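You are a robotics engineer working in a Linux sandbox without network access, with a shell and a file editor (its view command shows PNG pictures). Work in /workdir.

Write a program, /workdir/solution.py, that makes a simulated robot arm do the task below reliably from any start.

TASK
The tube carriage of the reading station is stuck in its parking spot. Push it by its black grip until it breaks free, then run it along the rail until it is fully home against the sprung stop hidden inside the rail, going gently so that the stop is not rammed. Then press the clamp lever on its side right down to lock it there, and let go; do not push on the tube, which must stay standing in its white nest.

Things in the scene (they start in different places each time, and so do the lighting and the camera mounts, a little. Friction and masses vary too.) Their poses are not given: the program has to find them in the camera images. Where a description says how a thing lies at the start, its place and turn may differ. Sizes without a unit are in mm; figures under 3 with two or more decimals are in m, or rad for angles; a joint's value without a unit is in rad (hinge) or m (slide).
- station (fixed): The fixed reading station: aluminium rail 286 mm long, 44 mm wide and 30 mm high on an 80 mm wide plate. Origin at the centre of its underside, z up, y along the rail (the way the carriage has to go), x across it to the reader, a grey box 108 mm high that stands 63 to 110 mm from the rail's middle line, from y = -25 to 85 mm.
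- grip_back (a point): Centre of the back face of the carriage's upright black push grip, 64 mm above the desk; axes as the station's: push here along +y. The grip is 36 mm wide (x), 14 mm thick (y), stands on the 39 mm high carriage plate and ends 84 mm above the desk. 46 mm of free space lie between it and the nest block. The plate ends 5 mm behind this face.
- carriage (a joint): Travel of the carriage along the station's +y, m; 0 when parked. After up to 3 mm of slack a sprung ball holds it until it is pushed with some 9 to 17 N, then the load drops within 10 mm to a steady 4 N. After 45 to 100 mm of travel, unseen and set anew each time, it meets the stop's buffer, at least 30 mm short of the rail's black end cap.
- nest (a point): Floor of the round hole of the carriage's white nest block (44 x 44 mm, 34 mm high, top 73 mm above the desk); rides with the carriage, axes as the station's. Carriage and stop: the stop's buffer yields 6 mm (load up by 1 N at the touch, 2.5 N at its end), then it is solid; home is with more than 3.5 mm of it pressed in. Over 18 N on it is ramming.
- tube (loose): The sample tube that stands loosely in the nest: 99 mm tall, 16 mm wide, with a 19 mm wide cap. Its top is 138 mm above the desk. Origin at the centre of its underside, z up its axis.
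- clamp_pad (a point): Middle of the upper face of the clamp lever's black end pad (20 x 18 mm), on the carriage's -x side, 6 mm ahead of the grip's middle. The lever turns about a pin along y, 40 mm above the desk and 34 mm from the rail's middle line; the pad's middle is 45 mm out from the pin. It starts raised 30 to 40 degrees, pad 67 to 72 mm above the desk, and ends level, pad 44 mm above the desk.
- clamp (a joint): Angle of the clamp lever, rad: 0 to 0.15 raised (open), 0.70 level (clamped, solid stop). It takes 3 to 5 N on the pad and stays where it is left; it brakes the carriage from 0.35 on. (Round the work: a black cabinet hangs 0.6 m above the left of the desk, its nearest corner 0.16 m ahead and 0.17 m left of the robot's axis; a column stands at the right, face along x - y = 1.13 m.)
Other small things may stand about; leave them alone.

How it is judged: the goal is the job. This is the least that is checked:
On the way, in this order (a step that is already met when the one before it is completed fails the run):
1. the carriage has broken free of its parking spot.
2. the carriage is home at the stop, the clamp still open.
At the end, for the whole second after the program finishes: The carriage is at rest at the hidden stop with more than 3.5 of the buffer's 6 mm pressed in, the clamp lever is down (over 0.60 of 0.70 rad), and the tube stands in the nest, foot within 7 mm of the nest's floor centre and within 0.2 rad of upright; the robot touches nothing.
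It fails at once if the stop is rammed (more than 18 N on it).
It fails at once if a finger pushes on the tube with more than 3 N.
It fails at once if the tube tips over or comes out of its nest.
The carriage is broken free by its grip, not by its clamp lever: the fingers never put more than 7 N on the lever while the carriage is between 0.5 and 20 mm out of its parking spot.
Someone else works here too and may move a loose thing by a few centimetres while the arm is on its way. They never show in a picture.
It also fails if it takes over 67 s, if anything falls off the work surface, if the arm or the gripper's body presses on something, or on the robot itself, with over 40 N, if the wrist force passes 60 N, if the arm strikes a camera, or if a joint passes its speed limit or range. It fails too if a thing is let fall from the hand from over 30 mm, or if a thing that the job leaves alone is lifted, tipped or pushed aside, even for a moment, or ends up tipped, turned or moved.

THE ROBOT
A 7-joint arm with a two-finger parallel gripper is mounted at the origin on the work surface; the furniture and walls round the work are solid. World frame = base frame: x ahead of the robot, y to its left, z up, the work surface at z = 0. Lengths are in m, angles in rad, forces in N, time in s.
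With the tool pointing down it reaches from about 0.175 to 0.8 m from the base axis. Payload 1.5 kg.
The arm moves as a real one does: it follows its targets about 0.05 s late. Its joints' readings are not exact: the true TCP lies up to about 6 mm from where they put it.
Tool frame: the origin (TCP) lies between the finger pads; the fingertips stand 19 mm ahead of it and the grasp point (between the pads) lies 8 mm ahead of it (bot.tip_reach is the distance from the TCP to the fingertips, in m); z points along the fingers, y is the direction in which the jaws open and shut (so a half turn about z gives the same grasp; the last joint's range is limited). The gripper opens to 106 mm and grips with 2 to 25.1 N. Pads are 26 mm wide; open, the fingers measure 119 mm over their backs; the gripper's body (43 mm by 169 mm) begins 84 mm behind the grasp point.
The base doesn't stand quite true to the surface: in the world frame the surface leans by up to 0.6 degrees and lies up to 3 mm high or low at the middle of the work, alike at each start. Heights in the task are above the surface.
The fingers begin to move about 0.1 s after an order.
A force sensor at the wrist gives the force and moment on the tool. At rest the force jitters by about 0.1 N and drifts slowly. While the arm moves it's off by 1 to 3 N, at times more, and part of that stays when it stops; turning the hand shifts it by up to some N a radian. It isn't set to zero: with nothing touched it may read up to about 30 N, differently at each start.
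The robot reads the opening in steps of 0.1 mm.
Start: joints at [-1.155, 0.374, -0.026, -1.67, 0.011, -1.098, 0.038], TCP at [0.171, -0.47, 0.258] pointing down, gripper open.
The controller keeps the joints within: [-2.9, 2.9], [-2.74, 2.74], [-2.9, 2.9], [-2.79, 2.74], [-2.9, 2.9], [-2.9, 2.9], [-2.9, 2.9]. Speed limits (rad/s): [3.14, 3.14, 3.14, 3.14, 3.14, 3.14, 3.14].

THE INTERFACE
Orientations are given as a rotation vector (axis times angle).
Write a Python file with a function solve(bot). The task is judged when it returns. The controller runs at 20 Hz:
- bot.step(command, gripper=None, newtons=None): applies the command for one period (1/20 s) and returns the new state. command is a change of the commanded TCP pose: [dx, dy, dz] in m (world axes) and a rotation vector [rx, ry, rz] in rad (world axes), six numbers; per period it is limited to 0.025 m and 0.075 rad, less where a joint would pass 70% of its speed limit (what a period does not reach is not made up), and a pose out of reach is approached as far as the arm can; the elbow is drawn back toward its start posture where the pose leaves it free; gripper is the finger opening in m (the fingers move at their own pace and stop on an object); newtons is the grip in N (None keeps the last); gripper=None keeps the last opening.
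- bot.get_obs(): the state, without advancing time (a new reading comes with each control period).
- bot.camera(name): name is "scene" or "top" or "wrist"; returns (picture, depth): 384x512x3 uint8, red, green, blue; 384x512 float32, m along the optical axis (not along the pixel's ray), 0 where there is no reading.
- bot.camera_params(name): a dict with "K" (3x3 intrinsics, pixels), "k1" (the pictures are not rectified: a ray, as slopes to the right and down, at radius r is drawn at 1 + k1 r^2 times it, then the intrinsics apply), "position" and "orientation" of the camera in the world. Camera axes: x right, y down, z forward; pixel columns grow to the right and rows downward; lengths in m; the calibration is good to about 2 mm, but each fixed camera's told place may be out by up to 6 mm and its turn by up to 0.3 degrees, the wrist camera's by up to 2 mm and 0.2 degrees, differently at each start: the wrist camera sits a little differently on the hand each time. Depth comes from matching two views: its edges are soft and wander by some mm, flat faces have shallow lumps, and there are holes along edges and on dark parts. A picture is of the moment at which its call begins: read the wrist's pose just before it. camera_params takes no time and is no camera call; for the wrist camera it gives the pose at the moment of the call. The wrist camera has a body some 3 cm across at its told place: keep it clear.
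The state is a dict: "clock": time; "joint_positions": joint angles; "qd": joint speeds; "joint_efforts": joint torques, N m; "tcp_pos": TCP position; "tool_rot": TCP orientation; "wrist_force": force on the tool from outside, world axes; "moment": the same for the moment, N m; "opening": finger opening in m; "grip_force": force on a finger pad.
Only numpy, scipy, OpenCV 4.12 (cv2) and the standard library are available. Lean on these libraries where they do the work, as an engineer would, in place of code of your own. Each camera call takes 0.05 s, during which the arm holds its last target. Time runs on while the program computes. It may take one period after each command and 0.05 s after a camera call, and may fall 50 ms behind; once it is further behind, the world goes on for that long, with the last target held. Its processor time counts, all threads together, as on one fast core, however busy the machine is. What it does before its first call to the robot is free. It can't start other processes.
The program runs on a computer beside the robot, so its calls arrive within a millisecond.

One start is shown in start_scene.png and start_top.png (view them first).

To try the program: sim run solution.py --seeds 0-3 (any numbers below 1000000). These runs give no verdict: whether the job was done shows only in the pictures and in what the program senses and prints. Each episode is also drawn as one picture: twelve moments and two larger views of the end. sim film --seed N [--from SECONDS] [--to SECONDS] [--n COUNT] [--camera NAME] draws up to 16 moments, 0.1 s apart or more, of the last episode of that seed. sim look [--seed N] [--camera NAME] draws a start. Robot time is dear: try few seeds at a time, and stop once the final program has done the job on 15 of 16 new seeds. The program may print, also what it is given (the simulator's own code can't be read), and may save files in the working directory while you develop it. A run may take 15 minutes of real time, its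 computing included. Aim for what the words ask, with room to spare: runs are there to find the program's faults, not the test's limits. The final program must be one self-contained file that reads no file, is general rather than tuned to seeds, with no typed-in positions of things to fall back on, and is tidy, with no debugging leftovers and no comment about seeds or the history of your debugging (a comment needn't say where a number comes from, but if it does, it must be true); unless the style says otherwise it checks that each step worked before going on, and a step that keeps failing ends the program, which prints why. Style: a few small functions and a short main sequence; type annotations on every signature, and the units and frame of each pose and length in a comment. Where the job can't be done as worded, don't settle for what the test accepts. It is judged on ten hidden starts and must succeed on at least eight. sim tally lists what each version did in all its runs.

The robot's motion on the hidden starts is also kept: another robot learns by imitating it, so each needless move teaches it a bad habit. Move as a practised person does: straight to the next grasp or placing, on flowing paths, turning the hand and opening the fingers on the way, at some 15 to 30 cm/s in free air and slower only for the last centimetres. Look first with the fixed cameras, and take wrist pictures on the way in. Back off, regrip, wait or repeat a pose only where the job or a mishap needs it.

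View /workdir/start_scene.png

View /workdir/start_top.png

```bash
cd /workdir; ls -la; sim --help; sim run --help; sim look --help; python3 -c "import matplotlib; print(matplotlib.__version__)"; nproc
```

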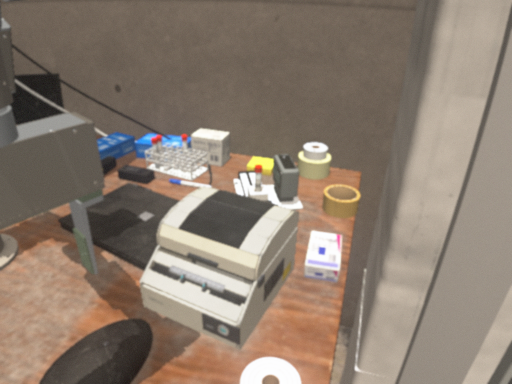

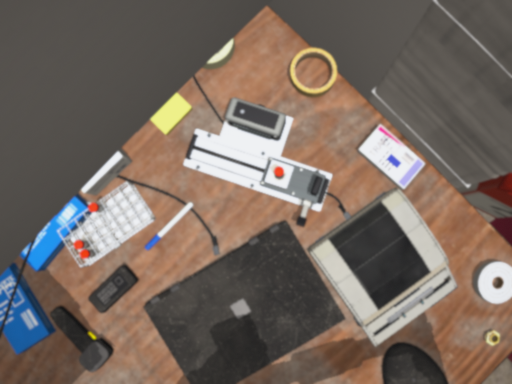

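```text
total 540
drwxr-xr-x  3 agent agent   4096 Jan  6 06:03 .
drwxr-xr-x 23 root  root    4096 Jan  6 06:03 ..
drwxr-xr-x  2 agent agent   4096 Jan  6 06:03 pics
-rw-r--r--  1 agent agent 295464 Jan  1  1970 start_scene.png
-rw-r--r--  1 agent agent 239681 Jan  1  1970 start_top.png
usage: sim [-h] {run,look,film,tally} ...

positional arguments:
  {run,look,film,tally}

options:
  -h, --help            show this help message and exit
usage: sim run [-h] [--seeds SEEDS] [--film] program

positional arguments:
  program

options:
  -h, --help     show this help message and exit
  --seeds SEEDS
  --film
usage: sim look [-h] [--seed SEED] [--camera CAMERA]

options:
  -h, --help       show this help message and exit
  --seed SEED
  --camera CAMERA
4
Traceback (most recent call last):
  File "<string>", line 1, in <module>
    import matplotlib; print(matplotlib.__version__)
    ^^^^^^^^^^^^^^^^^
ModuleNotFoundError: No module named 'matplotlib'
```

```bash
cd /workdir; mkdir -p dev; cat > dev/cap.py <<'E'
import numpy as np, pickle, time
def solve(bot):
    d={'obs':bot.get_obs()}
    for n in ('top','scene','wrist'):
        d[n]=(bot.camera_params(n),)+tuple(bot.camera(n))
    print(d['obs'], bot.tip_reach, [a for a in dir(bot) if a[0]!='_'])
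    for n in ('top','scene','wrist'): print(n,d[n][0])
    pickle.dump(d,open('/workdir/dev/cap_%d.pkl'%int(time.time()*1000),'wb'))
E
sim run dev/cap.py --seeds 0-3; ls dev pics
```

```text
seed 0: ran (1.45 s)
  peaks (forces smoothed over 0.04 s; joint_speed as a share of its limit): {'wrist_N': 0.1, 'joint_speed': 0.0}
  printed:
    {'clock': 0.0, 'joint_positions': array([-1.15461783,  0.3808087 , -0.02514052, -1.66961137,  0.01273054,
           -1.09838773,  0.03786014]), 'qd': array([-4.42253246e-03,  1.25983602e-03, -2.66606230e-03, -3.78542888e-04,
           -8.79349983e-05,  2.14024358e-03,  8.61307931e-04]), 'joint_efforts': array([-2.23715733e-01, -2.36222276e+01, -1.71899795e+00,  1.03971637e+01,
           -6.59939215e-01,  2.08685973e-02,  1.66088152e-02]), 'tcp_pos': array([ 0.17184718, -0.46934551,  0.25387994]), 'tool_rot': array([-2.56898622,  1.79873534,  0.00767536]), 'wrist_force': array([  4.57937752,   8.79069355, -14.72371781]), 'moment': array([ 0.28042214, -0.01653397,  0.07571739]), 'grip_force': 0.0, 'opening': 0.10600100000000001} 0.019 ['IKError', 'camera', 'camera_params', 'get_obs', 'step', 'tip_reach']
    top {'K': array([[688.14097724,   0.        , 266.73945822],
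           [  0.        , 688.14097724, 184.31076181],
           [  0.        ,   0.        ,   1.        ]]), 'k1': -0.31583688194799137, 'position': array([ 0.50704656, -0.08508638,  1.38390789]), 'orientation': array([-2.18190246,  2.17588593, -0.09515261])}
    scene {'K': array([[382.04480313,   0.        , 255.48761954],
           [  0.        , 382.04480313, 191.68916553],
           [  0.        ,   0.        ,   1.        ]]), 'k1': -0.09603998261450686, 'position': array([ 0.2203989 , -0.8380028 ,  0.50302731]), 'orientation': array([-2.00381733,  0.51430203, -0.27970545])}
    wrist {'K': array([[274.90546774,   0.        , 257.14122829],
           [  0.        , 274.90546774, 189.73312762],
           [  0.        ,   0.        ,   1.        ]]), 'k1': -0.06702234110928766, 'position': array([ 0.19206128, -0.55222531,  0.3862874 ]), 'orientation': array([ 0.52953691, -3.00542038, -0.48014168])}
seed 1: ran (1.45 s)
  peaks (forces smoothed over 0.04 s; joint_speed as a share of its limit): {'wrist_N': 0.1, 'joint_speed': 0.0}
  printed:
    {'clock': 0.0, 'joint_positions': array([-1.15458143,  0.38084206, -0.02519128, -1.6696476 ,  0.01274083,
           -1.09829146,  0.0377882 ]), 'qd': array([-0.00412867,  0.00200615,  0.00116796,  0.00135994,  0.00016432,
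            0.00061486,  0.00143704]), 'joint_efforts': array([-2.21293826e-01, -2.36042063e+01, -1.71033446e+00,  1.04186160e+01,
           -6.43886080e-01,  2.77900344e-02,  1.63266503e-02]), 'tcp_pos': array([ 0.17184583, -0.46935187,  0.25385324]), 'tool_rot': array([-2.56905603,  1.79867714,  0.00764843]), 'wrist_force': array([ 1.30607671, -8.38817488, -3.79691886]), 'moment': array([ 0.02060924, -0.01056598,  0.01629117]), 'grip_force': 0.0, 'opening': 0.10600100000000001} 0.019 ['IKError', 'camera', 'camera_params', 'get_obs', 'step', 'tip_reach']
    top {'K': array([[688.14097724,   0.        , 266.73945822],
           [  0.        , 688.14097724, 184.31076181],
           [  0.        ,   0.        ,   1.        ]]), 'k1': -0.31583688194799137, 'position': array([ 0.50685498, -0.09577969,  1.37942911]), 'orientation': array([-2.1726918 ,  2.21471548, -0.07371038])}
    scene {'K': array([[382.04480313,   0.        , 255.48761954],
           [  0.        , 382.04480313, 191.68916553],
           [  0.        ,   0.        ,   1.        ]]), 'k1': -0.09603998261450686, 'position': array([ 0.23655045, -0.81961631,  0.50580145]), 'orientation': array([-2.010419  ,  0.50389481, -0.3091321 ])}
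    wrist {'K': array([[274.90546774,   0.        , 257.14122829],
           [  0.        , 274.90546774, 189.73312762],
           [  0.        ,   0.        ,   1.        ]]), 'k1': -0.06702234110928766, 'position': array([ 0.19206362, -0.55222473,  0.3862875 ]), 'orientation': array([ 0.52953691, -3.00542038, -0.48014168])}
seed 2: ran (1.45 s)
  peaks (forces smoothed over 0.04 s; joint_speed as a share of its limit): {'wrist_N': 0.1, 'joint_speed': 0.0}
  printed:
    {'clock': 0.0, 'joint_positions': array([-1.15453244,  0.38084331, -0.02516787, -1.66961476,  0.01270122,
           -1.09826225,  0.03781246]), 'qd': array([-1.16024070e-03,  2.80794253e-03,  2.02538653e-04, -1.84358839e-03,
           -8.37561345e-05, -4.10519193e-04,  8.15848677e-04]), 'joint_efforts': array([-2.24040844e-01, -2.36207478e+01, -1.73726870e+00,  1.03969672e+01,
           -6.55002091e-01,  2.20916764e-02, -2.88405691e-03]), 'tcp_pos': array([ 0.17188003, -0.46936829,  0.25386382]), 'tool_rot': array([-2.56915977,  1.79862544,  0.00759158]), 'wrist_force': array([ -0.3424854 ,  -3.19004467, -12.6375592 ]), 'moment': array([ 0.07499299, -0.18651283,  0.04391889]), 'grip_force': 0.0, 'opening': 0.10600100000000001} 0.019 ['IKError', 'camera', 'camera_params', 'get_obs', 'step', 'tip_reach']
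    top {'K': array([[688.14097724,   0.        , 266.73945822],
           [  0.        , 688.14097724, 184.31076181],
           [  0.        ,   0.        ,   1.        ]]), 'k1': -0.31583688194799137, 'position': array([ 0.49291982, -0.10328682,  1.40820324]), 'orientation': array([-2.14525287,  2.20960571, -0.08593954])}
    scene {'K': array([[382.04480313,   0.        , 255.48761954],
           [  0.        , 382.04480313, 191.68916553],
           [  0.        ,   0.        ,   1.        ]]), 'k1': -0.09603998261450686, 'position': array([ 0.21567233, -0.83829758,  0.51158591]), 'orientation': array([-2.02346012,  0.49248745, -0.30834119])}
    wrist {'K': array([[274.90546774,   0.        , 257.14122829],
           [  0.        , 274.90546774, 189.73312762],
           [  0.        ,   0.        ,   1.        ]]), 'k1': -0.06702234110928766, 'position': array([ 0.19206666, -0.55222236,  0.3862873 ]), 'orientation': array([ 0.52953691, -3.00542038, -0.48014168])}
seed 3: ran (1.45 s)
  peaks (forces smoothed over 0.04 s; joint_speed as a share of its limit): {'wrist_N': 0.1, 'joint_speed': 0.0}
  printed:
    {'clock': 0.0, 'joint_positions': array([-1.15456774,  0.38083676, -0.02520423, -1.6696189 ,  0.01278981,
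           -1.09831063,  0.03782393]), 'qd': array([-0.00220921,  0.00320456, -0.00139834, -0.0013757 , -0.00105736,
           -0.00213326,  0.00055378]), 'joint_efforts': array([-2.05744539e-01, -2.36130521e+01, -1.72785998e+00,  1.03805092e+01,
           -6.55470611e-01,  3.25516841e-02,  2.00877701e-02]), 'tcp_pos': array([ 0.17186065, -0.46935203,  0.25386397]), 'tool_rot': array([-2.56898541,  1.79873528,  0.00759564]), 'wrist_force': array([ 4.15161246e+00, -3.33915898e-03,  4.13791593e-01]), 'moment': array([-0.00533566, -0.05684482,  0.02886175]), 'grip_force': 0.0, 'opening': 0.10600100000000001} 0.019 ['IKError', 'camera', 'camera_params', 'get_obs', 'step', 'tip_reach']
    top {'K': array([[688.14097724,   0.        , 266.73945822],
           [  0.        , 688.14097724, 184.31076181],
           [  0.        ,   0.        ,   1.        ]]), 'k1': -0.31583688194799137, 'position': array([ 0.50820626, -0.10371598,  1.40323011]), 'orientation': array([-2.1717246 ,  2.19921704, -0.07207849])}
    scene {'K': array([[382.04480313,   0.        , 255.48761954],
           [  0.        , 382.04480313, 191.68916553],
           [  0.        ,   0.        ,   1.        ]]), 'k1': -0.09603998261450686, 'position': array([ 0.22519445, -0.82661885,  0.51591138]), 'orientation': array([-2.02227668,  0.44957347, -0.31283224])}
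    wrist {'K': array([[274.90546774,   0.        , 257.14122829],
           [  0.        , 274.90546774, 189.73312762],
           [  0.        ,   0.        ,   1.        ]]), 'k1': -0.06702234110928766, 'position': array([ 0.19206307, -0.55222501,  0.38628751]), 'orientation': array([ 0.52953691, -3.00542038, -0.48014168])}
4 run
dev:
cap.py
cap_1799215454504.pkl
cap_1799215454508.pkl
cap_1799215454724.pkl
cap_1799215455061.pkl

pics:
```

```bash
cd /workdir; for s in 4 5 6 7 8 9; do sim look --seed $s --camera top; done; cat > dev/v.py <<'E'
import pickle,glob,cv2,numpy as np
rows=[]
for f in sorted(glob.glob('dev/cap_*.pkl')):
    d=pickle.load(open(f,'rb'))
    p,im,dp=d['top']
    a=cv2.resize(im[60:260,150:400,::-1],None,fx=3,fy=3,interpolation=cv2.INTER_CUBIC)
    z=p['position'][2]-dp
    b=cv2.applyColorMap(np.clip((z+0.02)/0.16*255,0,255).astype('u1'),cv2.COLORMAP_TURBO); b[dp==0]=0
    rows.append(np.hstack([a,cv2.resize(b[60:260,150:400],None,fx=3,fy=3,interpolation=0)]))
cv2.imwrite('dev/a.png',np.vstack(rows[:2]));cv2.imwrite('dev/b.png',np.vstack(rows[2:]))
E
python3 dev/v.py; ls pics
```

View /workdir/dev/a.png

View /workdir/dev/b.png

```text
picture: /workdir/pics/look_1.png
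picture: /workdir/pics/look_2.png
picture: /workdir/pics/look_3.png
picture: /workdir/pics/look_4.png
picture: /workdir/pics/look_5.png
picture: /workdir/pics/look_6.png
look_1.png
look_2.png
look_3.png
look_4.png
look_5.png
look_6.png
```

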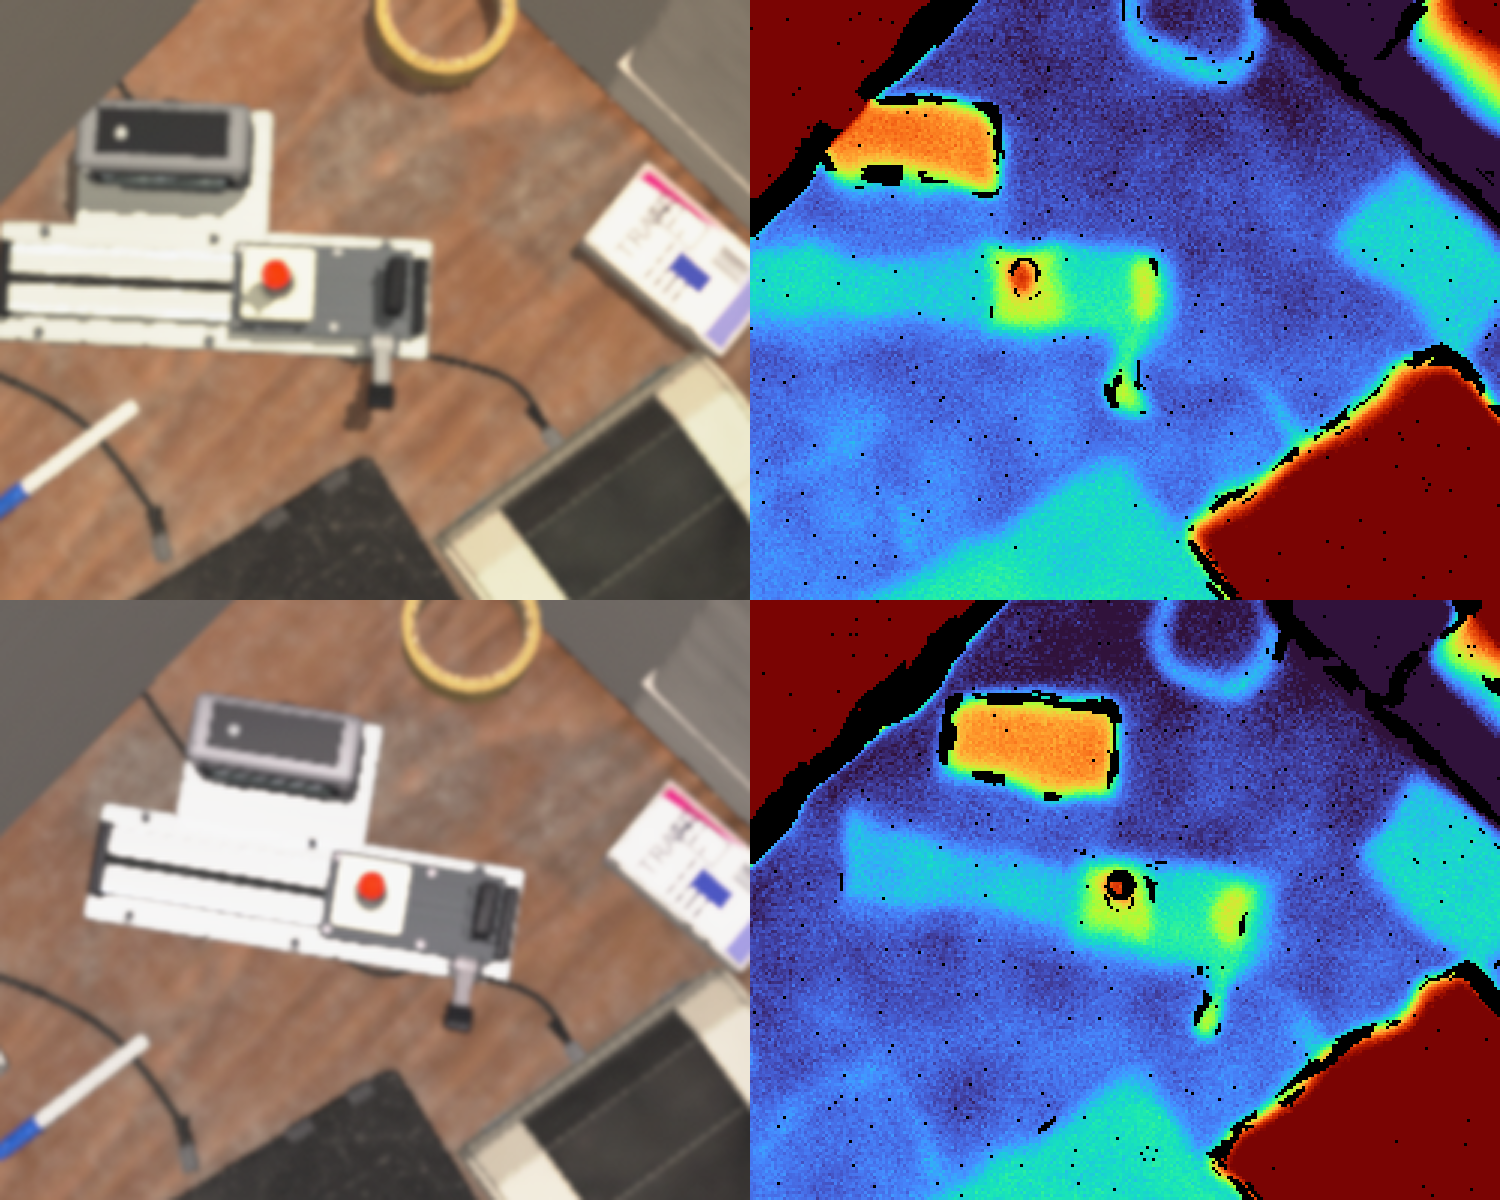

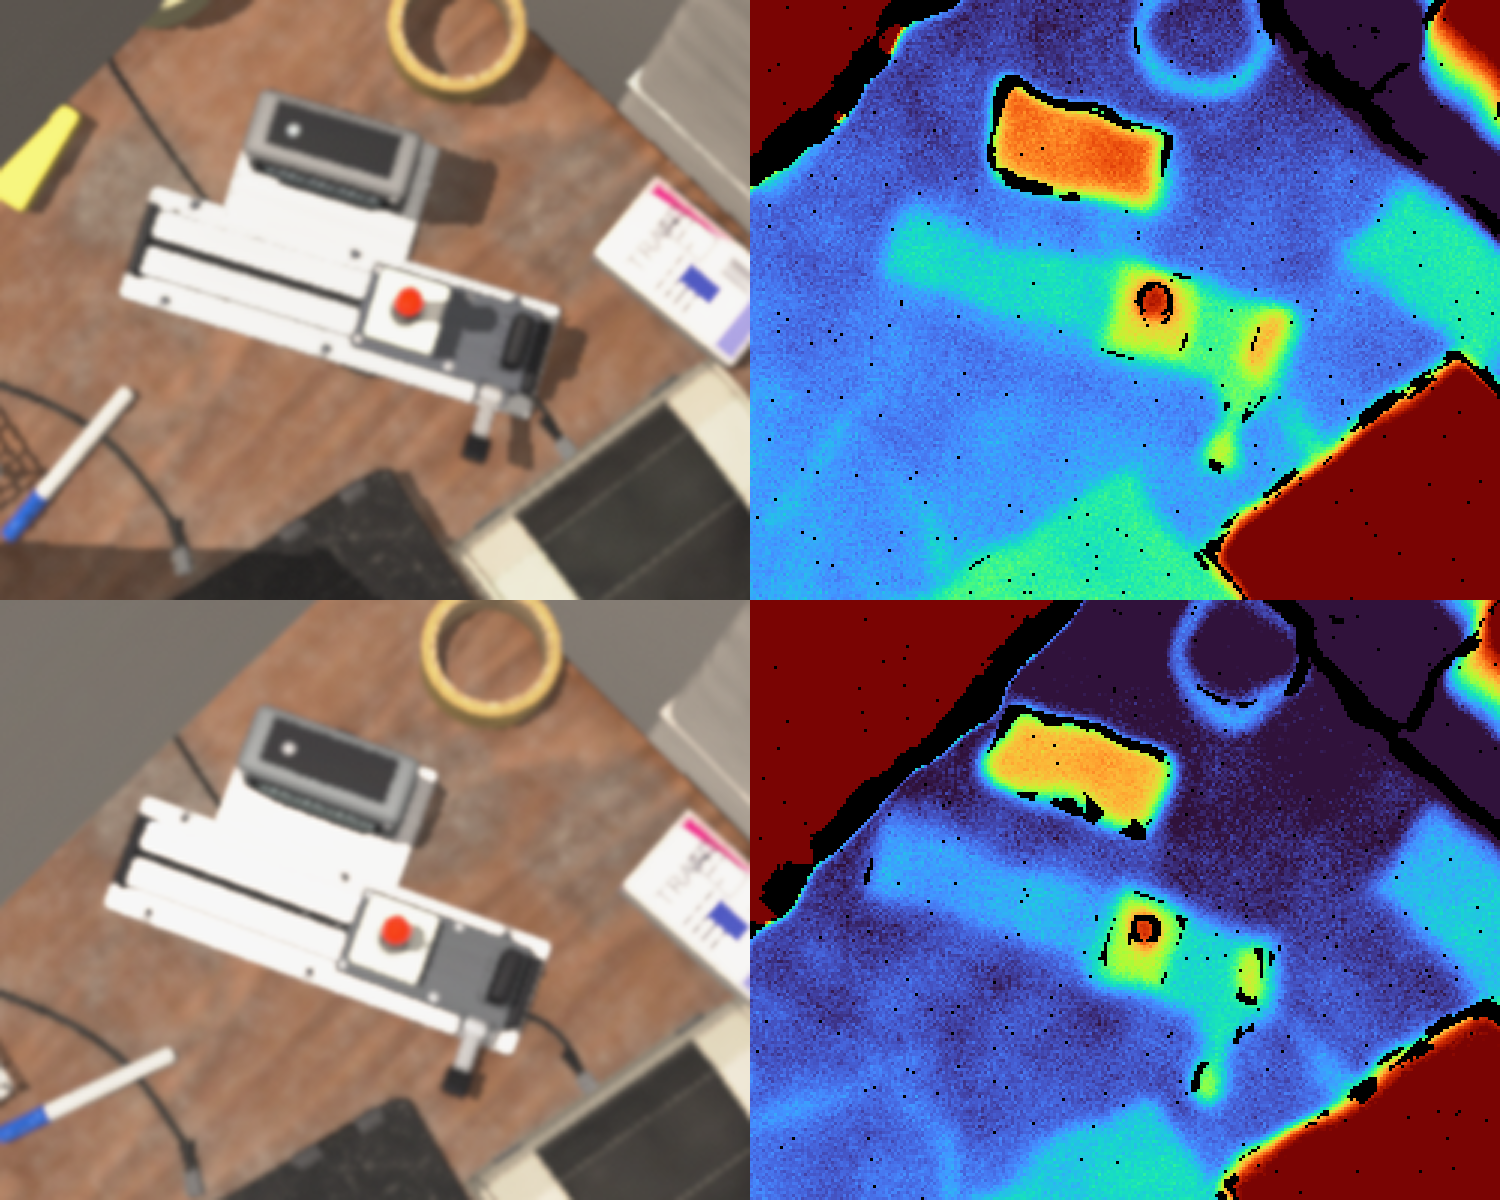

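```bash
cd /workdir; cat > dev/v2.py <<'E'
import pickle,glob,cv2,numpy as np
from scipy.spatial.transform import Rotation as R
ims=[cv2.imread(f'pics/look_{i}.png') for i in range(1,7)]
print(ims[0].shape)
cv2.imwrite('dev/a.png',np.vstack([np.hstack(ims[:3]),np.hstack(ims[3:])]))
def cloud(p,dp):
    v,u=np.mgrid[:384,:512]
    s=cv2.undistortPointsIter(np.stack([u,v],-1).reshape(-1,1,2).astype('f8'),p['K'],np.array([p['k1'],0,0,0]),None,None,(1,20,0)).reshape(384,512,2)
    return (np.dstack([s,np.ones((384,512))])*dp[...,None])@R.from_rotvec(p['orientation']).as_matrix().T+p['position']
out=[]
for f in sorted(glob.glob('dev/cap_*.pkl'))[:2]:
    d=pickle.load(open(f,'rb'))
    row=[]
    for n in ('top','scene'):
        p,im,dp=d[n];P=cloud(p,dp)[dp>0]
        H=np.full((200,200),-1.)
        i=((0.95-P[:,0])/.005).astype(int);j=((0.4-P[:,1])/.005).astype(int);k=(i>=0)&(i<200)&(j>=0)&(j<200)
        np.maximum.at(H,(i[k],j[k]),P[k,2])
        b=cv2.applyColorMap(np.clip((H+0.02)/0.3*255,0,255).astype('u1'),cv2.COLORMAP_TURBO);b[H==-1]=0
        b=cv2.resize(b,None,fx=4,fy=4,interpolation=0)
        for x in np.arange(0,1,.1):
            y=int((0.95-x)/.005*4);cv2.line(b,(0,y),(800,y),(200,200,200));cv2.putText(b,'%.1f'%x,(0,y),0,.5,(255,255,255))
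        for x in np.arange(-.6,.4,.1):
            y=int((0.4-x)/.005*4);cv2.line(b,(y,0),(y,800),(200,200,200));cv2.putText(b,'%.1f'%x,(y,12),0,.5,(255,255,255))
        row.append(b)
        print(n,np.round(H[110:130:2,140:170:3],2)) if n=='top' else 0
    out.append(np.hstack(row))
cv2.imwrite('dev/b.png',out[0])
cv2.imwrite('dev/c.png',d['wrist'][1][...,::-1])
o=d['obs'];Rt=R.from_rotvec(o['tool_rot']);print(Rt.as_matrix(),Rt.inv().apply(d['wrist'][0]['position']-o['tcp_pos']),(Rt.inv()*R.from_rotvec(d['wrist'][0]['orientation'])).as_matrix())
E
python3 dev/v2.py
```

View /workdir/dev/a.png

View /workdir/dev/b.png

View /workdir/dev/c.png

```text
(384, 512, 3)
top [[ 0.15  0.15  0.15  0.13  0.11  0.1   0.09  0.08  0.07  0.07]
 [ 0.15  0.14  0.13  0.12  0.1   0.09  0.08  0.07  0.06  0.05]
 [ 0.14  0.13  0.11  0.1   0.09  0.08  0.06  0.05  0.04  0.03]
 [ 0.12  0.11  0.1   0.09  0.08  0.06  0.04 -1.    0.02  0.01]
 [ 0.11  0.1   0.09  0.08  0.07  0.05  0.03 -0.    0.    0.  ]
 [ 0.09  0.09  0.09  0.07  0.05 -1.    0.   -0.    0.    0.  ]
 [ 0.07  0.08  0.08  0.06 -1.    0.01  0.    0.    0.    0.01]
 [ 0.08  0.08  0.06  0.04  0.02  0.    0.    0.01  0.01  0.  ]
 [ 0.08  0.06  0.04  0.01  0.   -0.   -0.    0.    0.01  0.01]
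 [ 0.06  0.04  0.02  0.   -0.   -0.    0.    0.    0.01  0.01]]
top [[ 0.16  0.15  0.15  0.14  0.12  0.1   0.1   0.09  0.07  0.07]
 [ 0.15  0.15  0.14  0.12  0.11  0.1   0.09  0.08  0.07  0.05]
 [ 0.14  0.13  0.11  0.1   0.09  0.09  0.09  0.07  0.06  0.03]
 [ 0.12  0.11  0.1   0.09  0.09  0.08  0.08  0.06  0.04  0.01]
 [ 0.11  0.1   0.09  0.09  0.08  0.07  0.05  0.04  0.02  0.01]
 [ 0.1   0.09  0.09  0.08  0.07  0.05  0.04  0.02  0.01  0.  ]
 [ 0.09  0.07  0.08  0.07  0.05  0.03  0.02  0.01  0.    0.  ]
 [ 0.07  0.08  0.07  0.06  0.04  0.02  0.01  0.    0.    0.  ]
 [ 0.08  0.06  0.05  0.03  0.03  0.01  0.   -0.   -0.   -0.  ]
 [ 0.07  0.05  0.02  0.02  0.01  0.    0.   -0.01 -0.    0.  ]]
[[ 3.42060247e-01 -9.39677662e-01 -8.23978087e-04]
 [-9.39651109e-01 -3.42056955e-01  7.26860369e-03]
 [-7.11199196e-03 -1.71204845e-03 -9.99973244e-01]] [ 0.08384034  0.0091368  -0.13303901] [[-6.68487554e-04 -9.52543001e-01 -3.04403325e-01]
 [ 9.99999568e-01 -4.40372532e-04 -8.18038015e-04]
 [ 6.45165523e-04 -3.04403741e-01  9.52542884e-01]]
```

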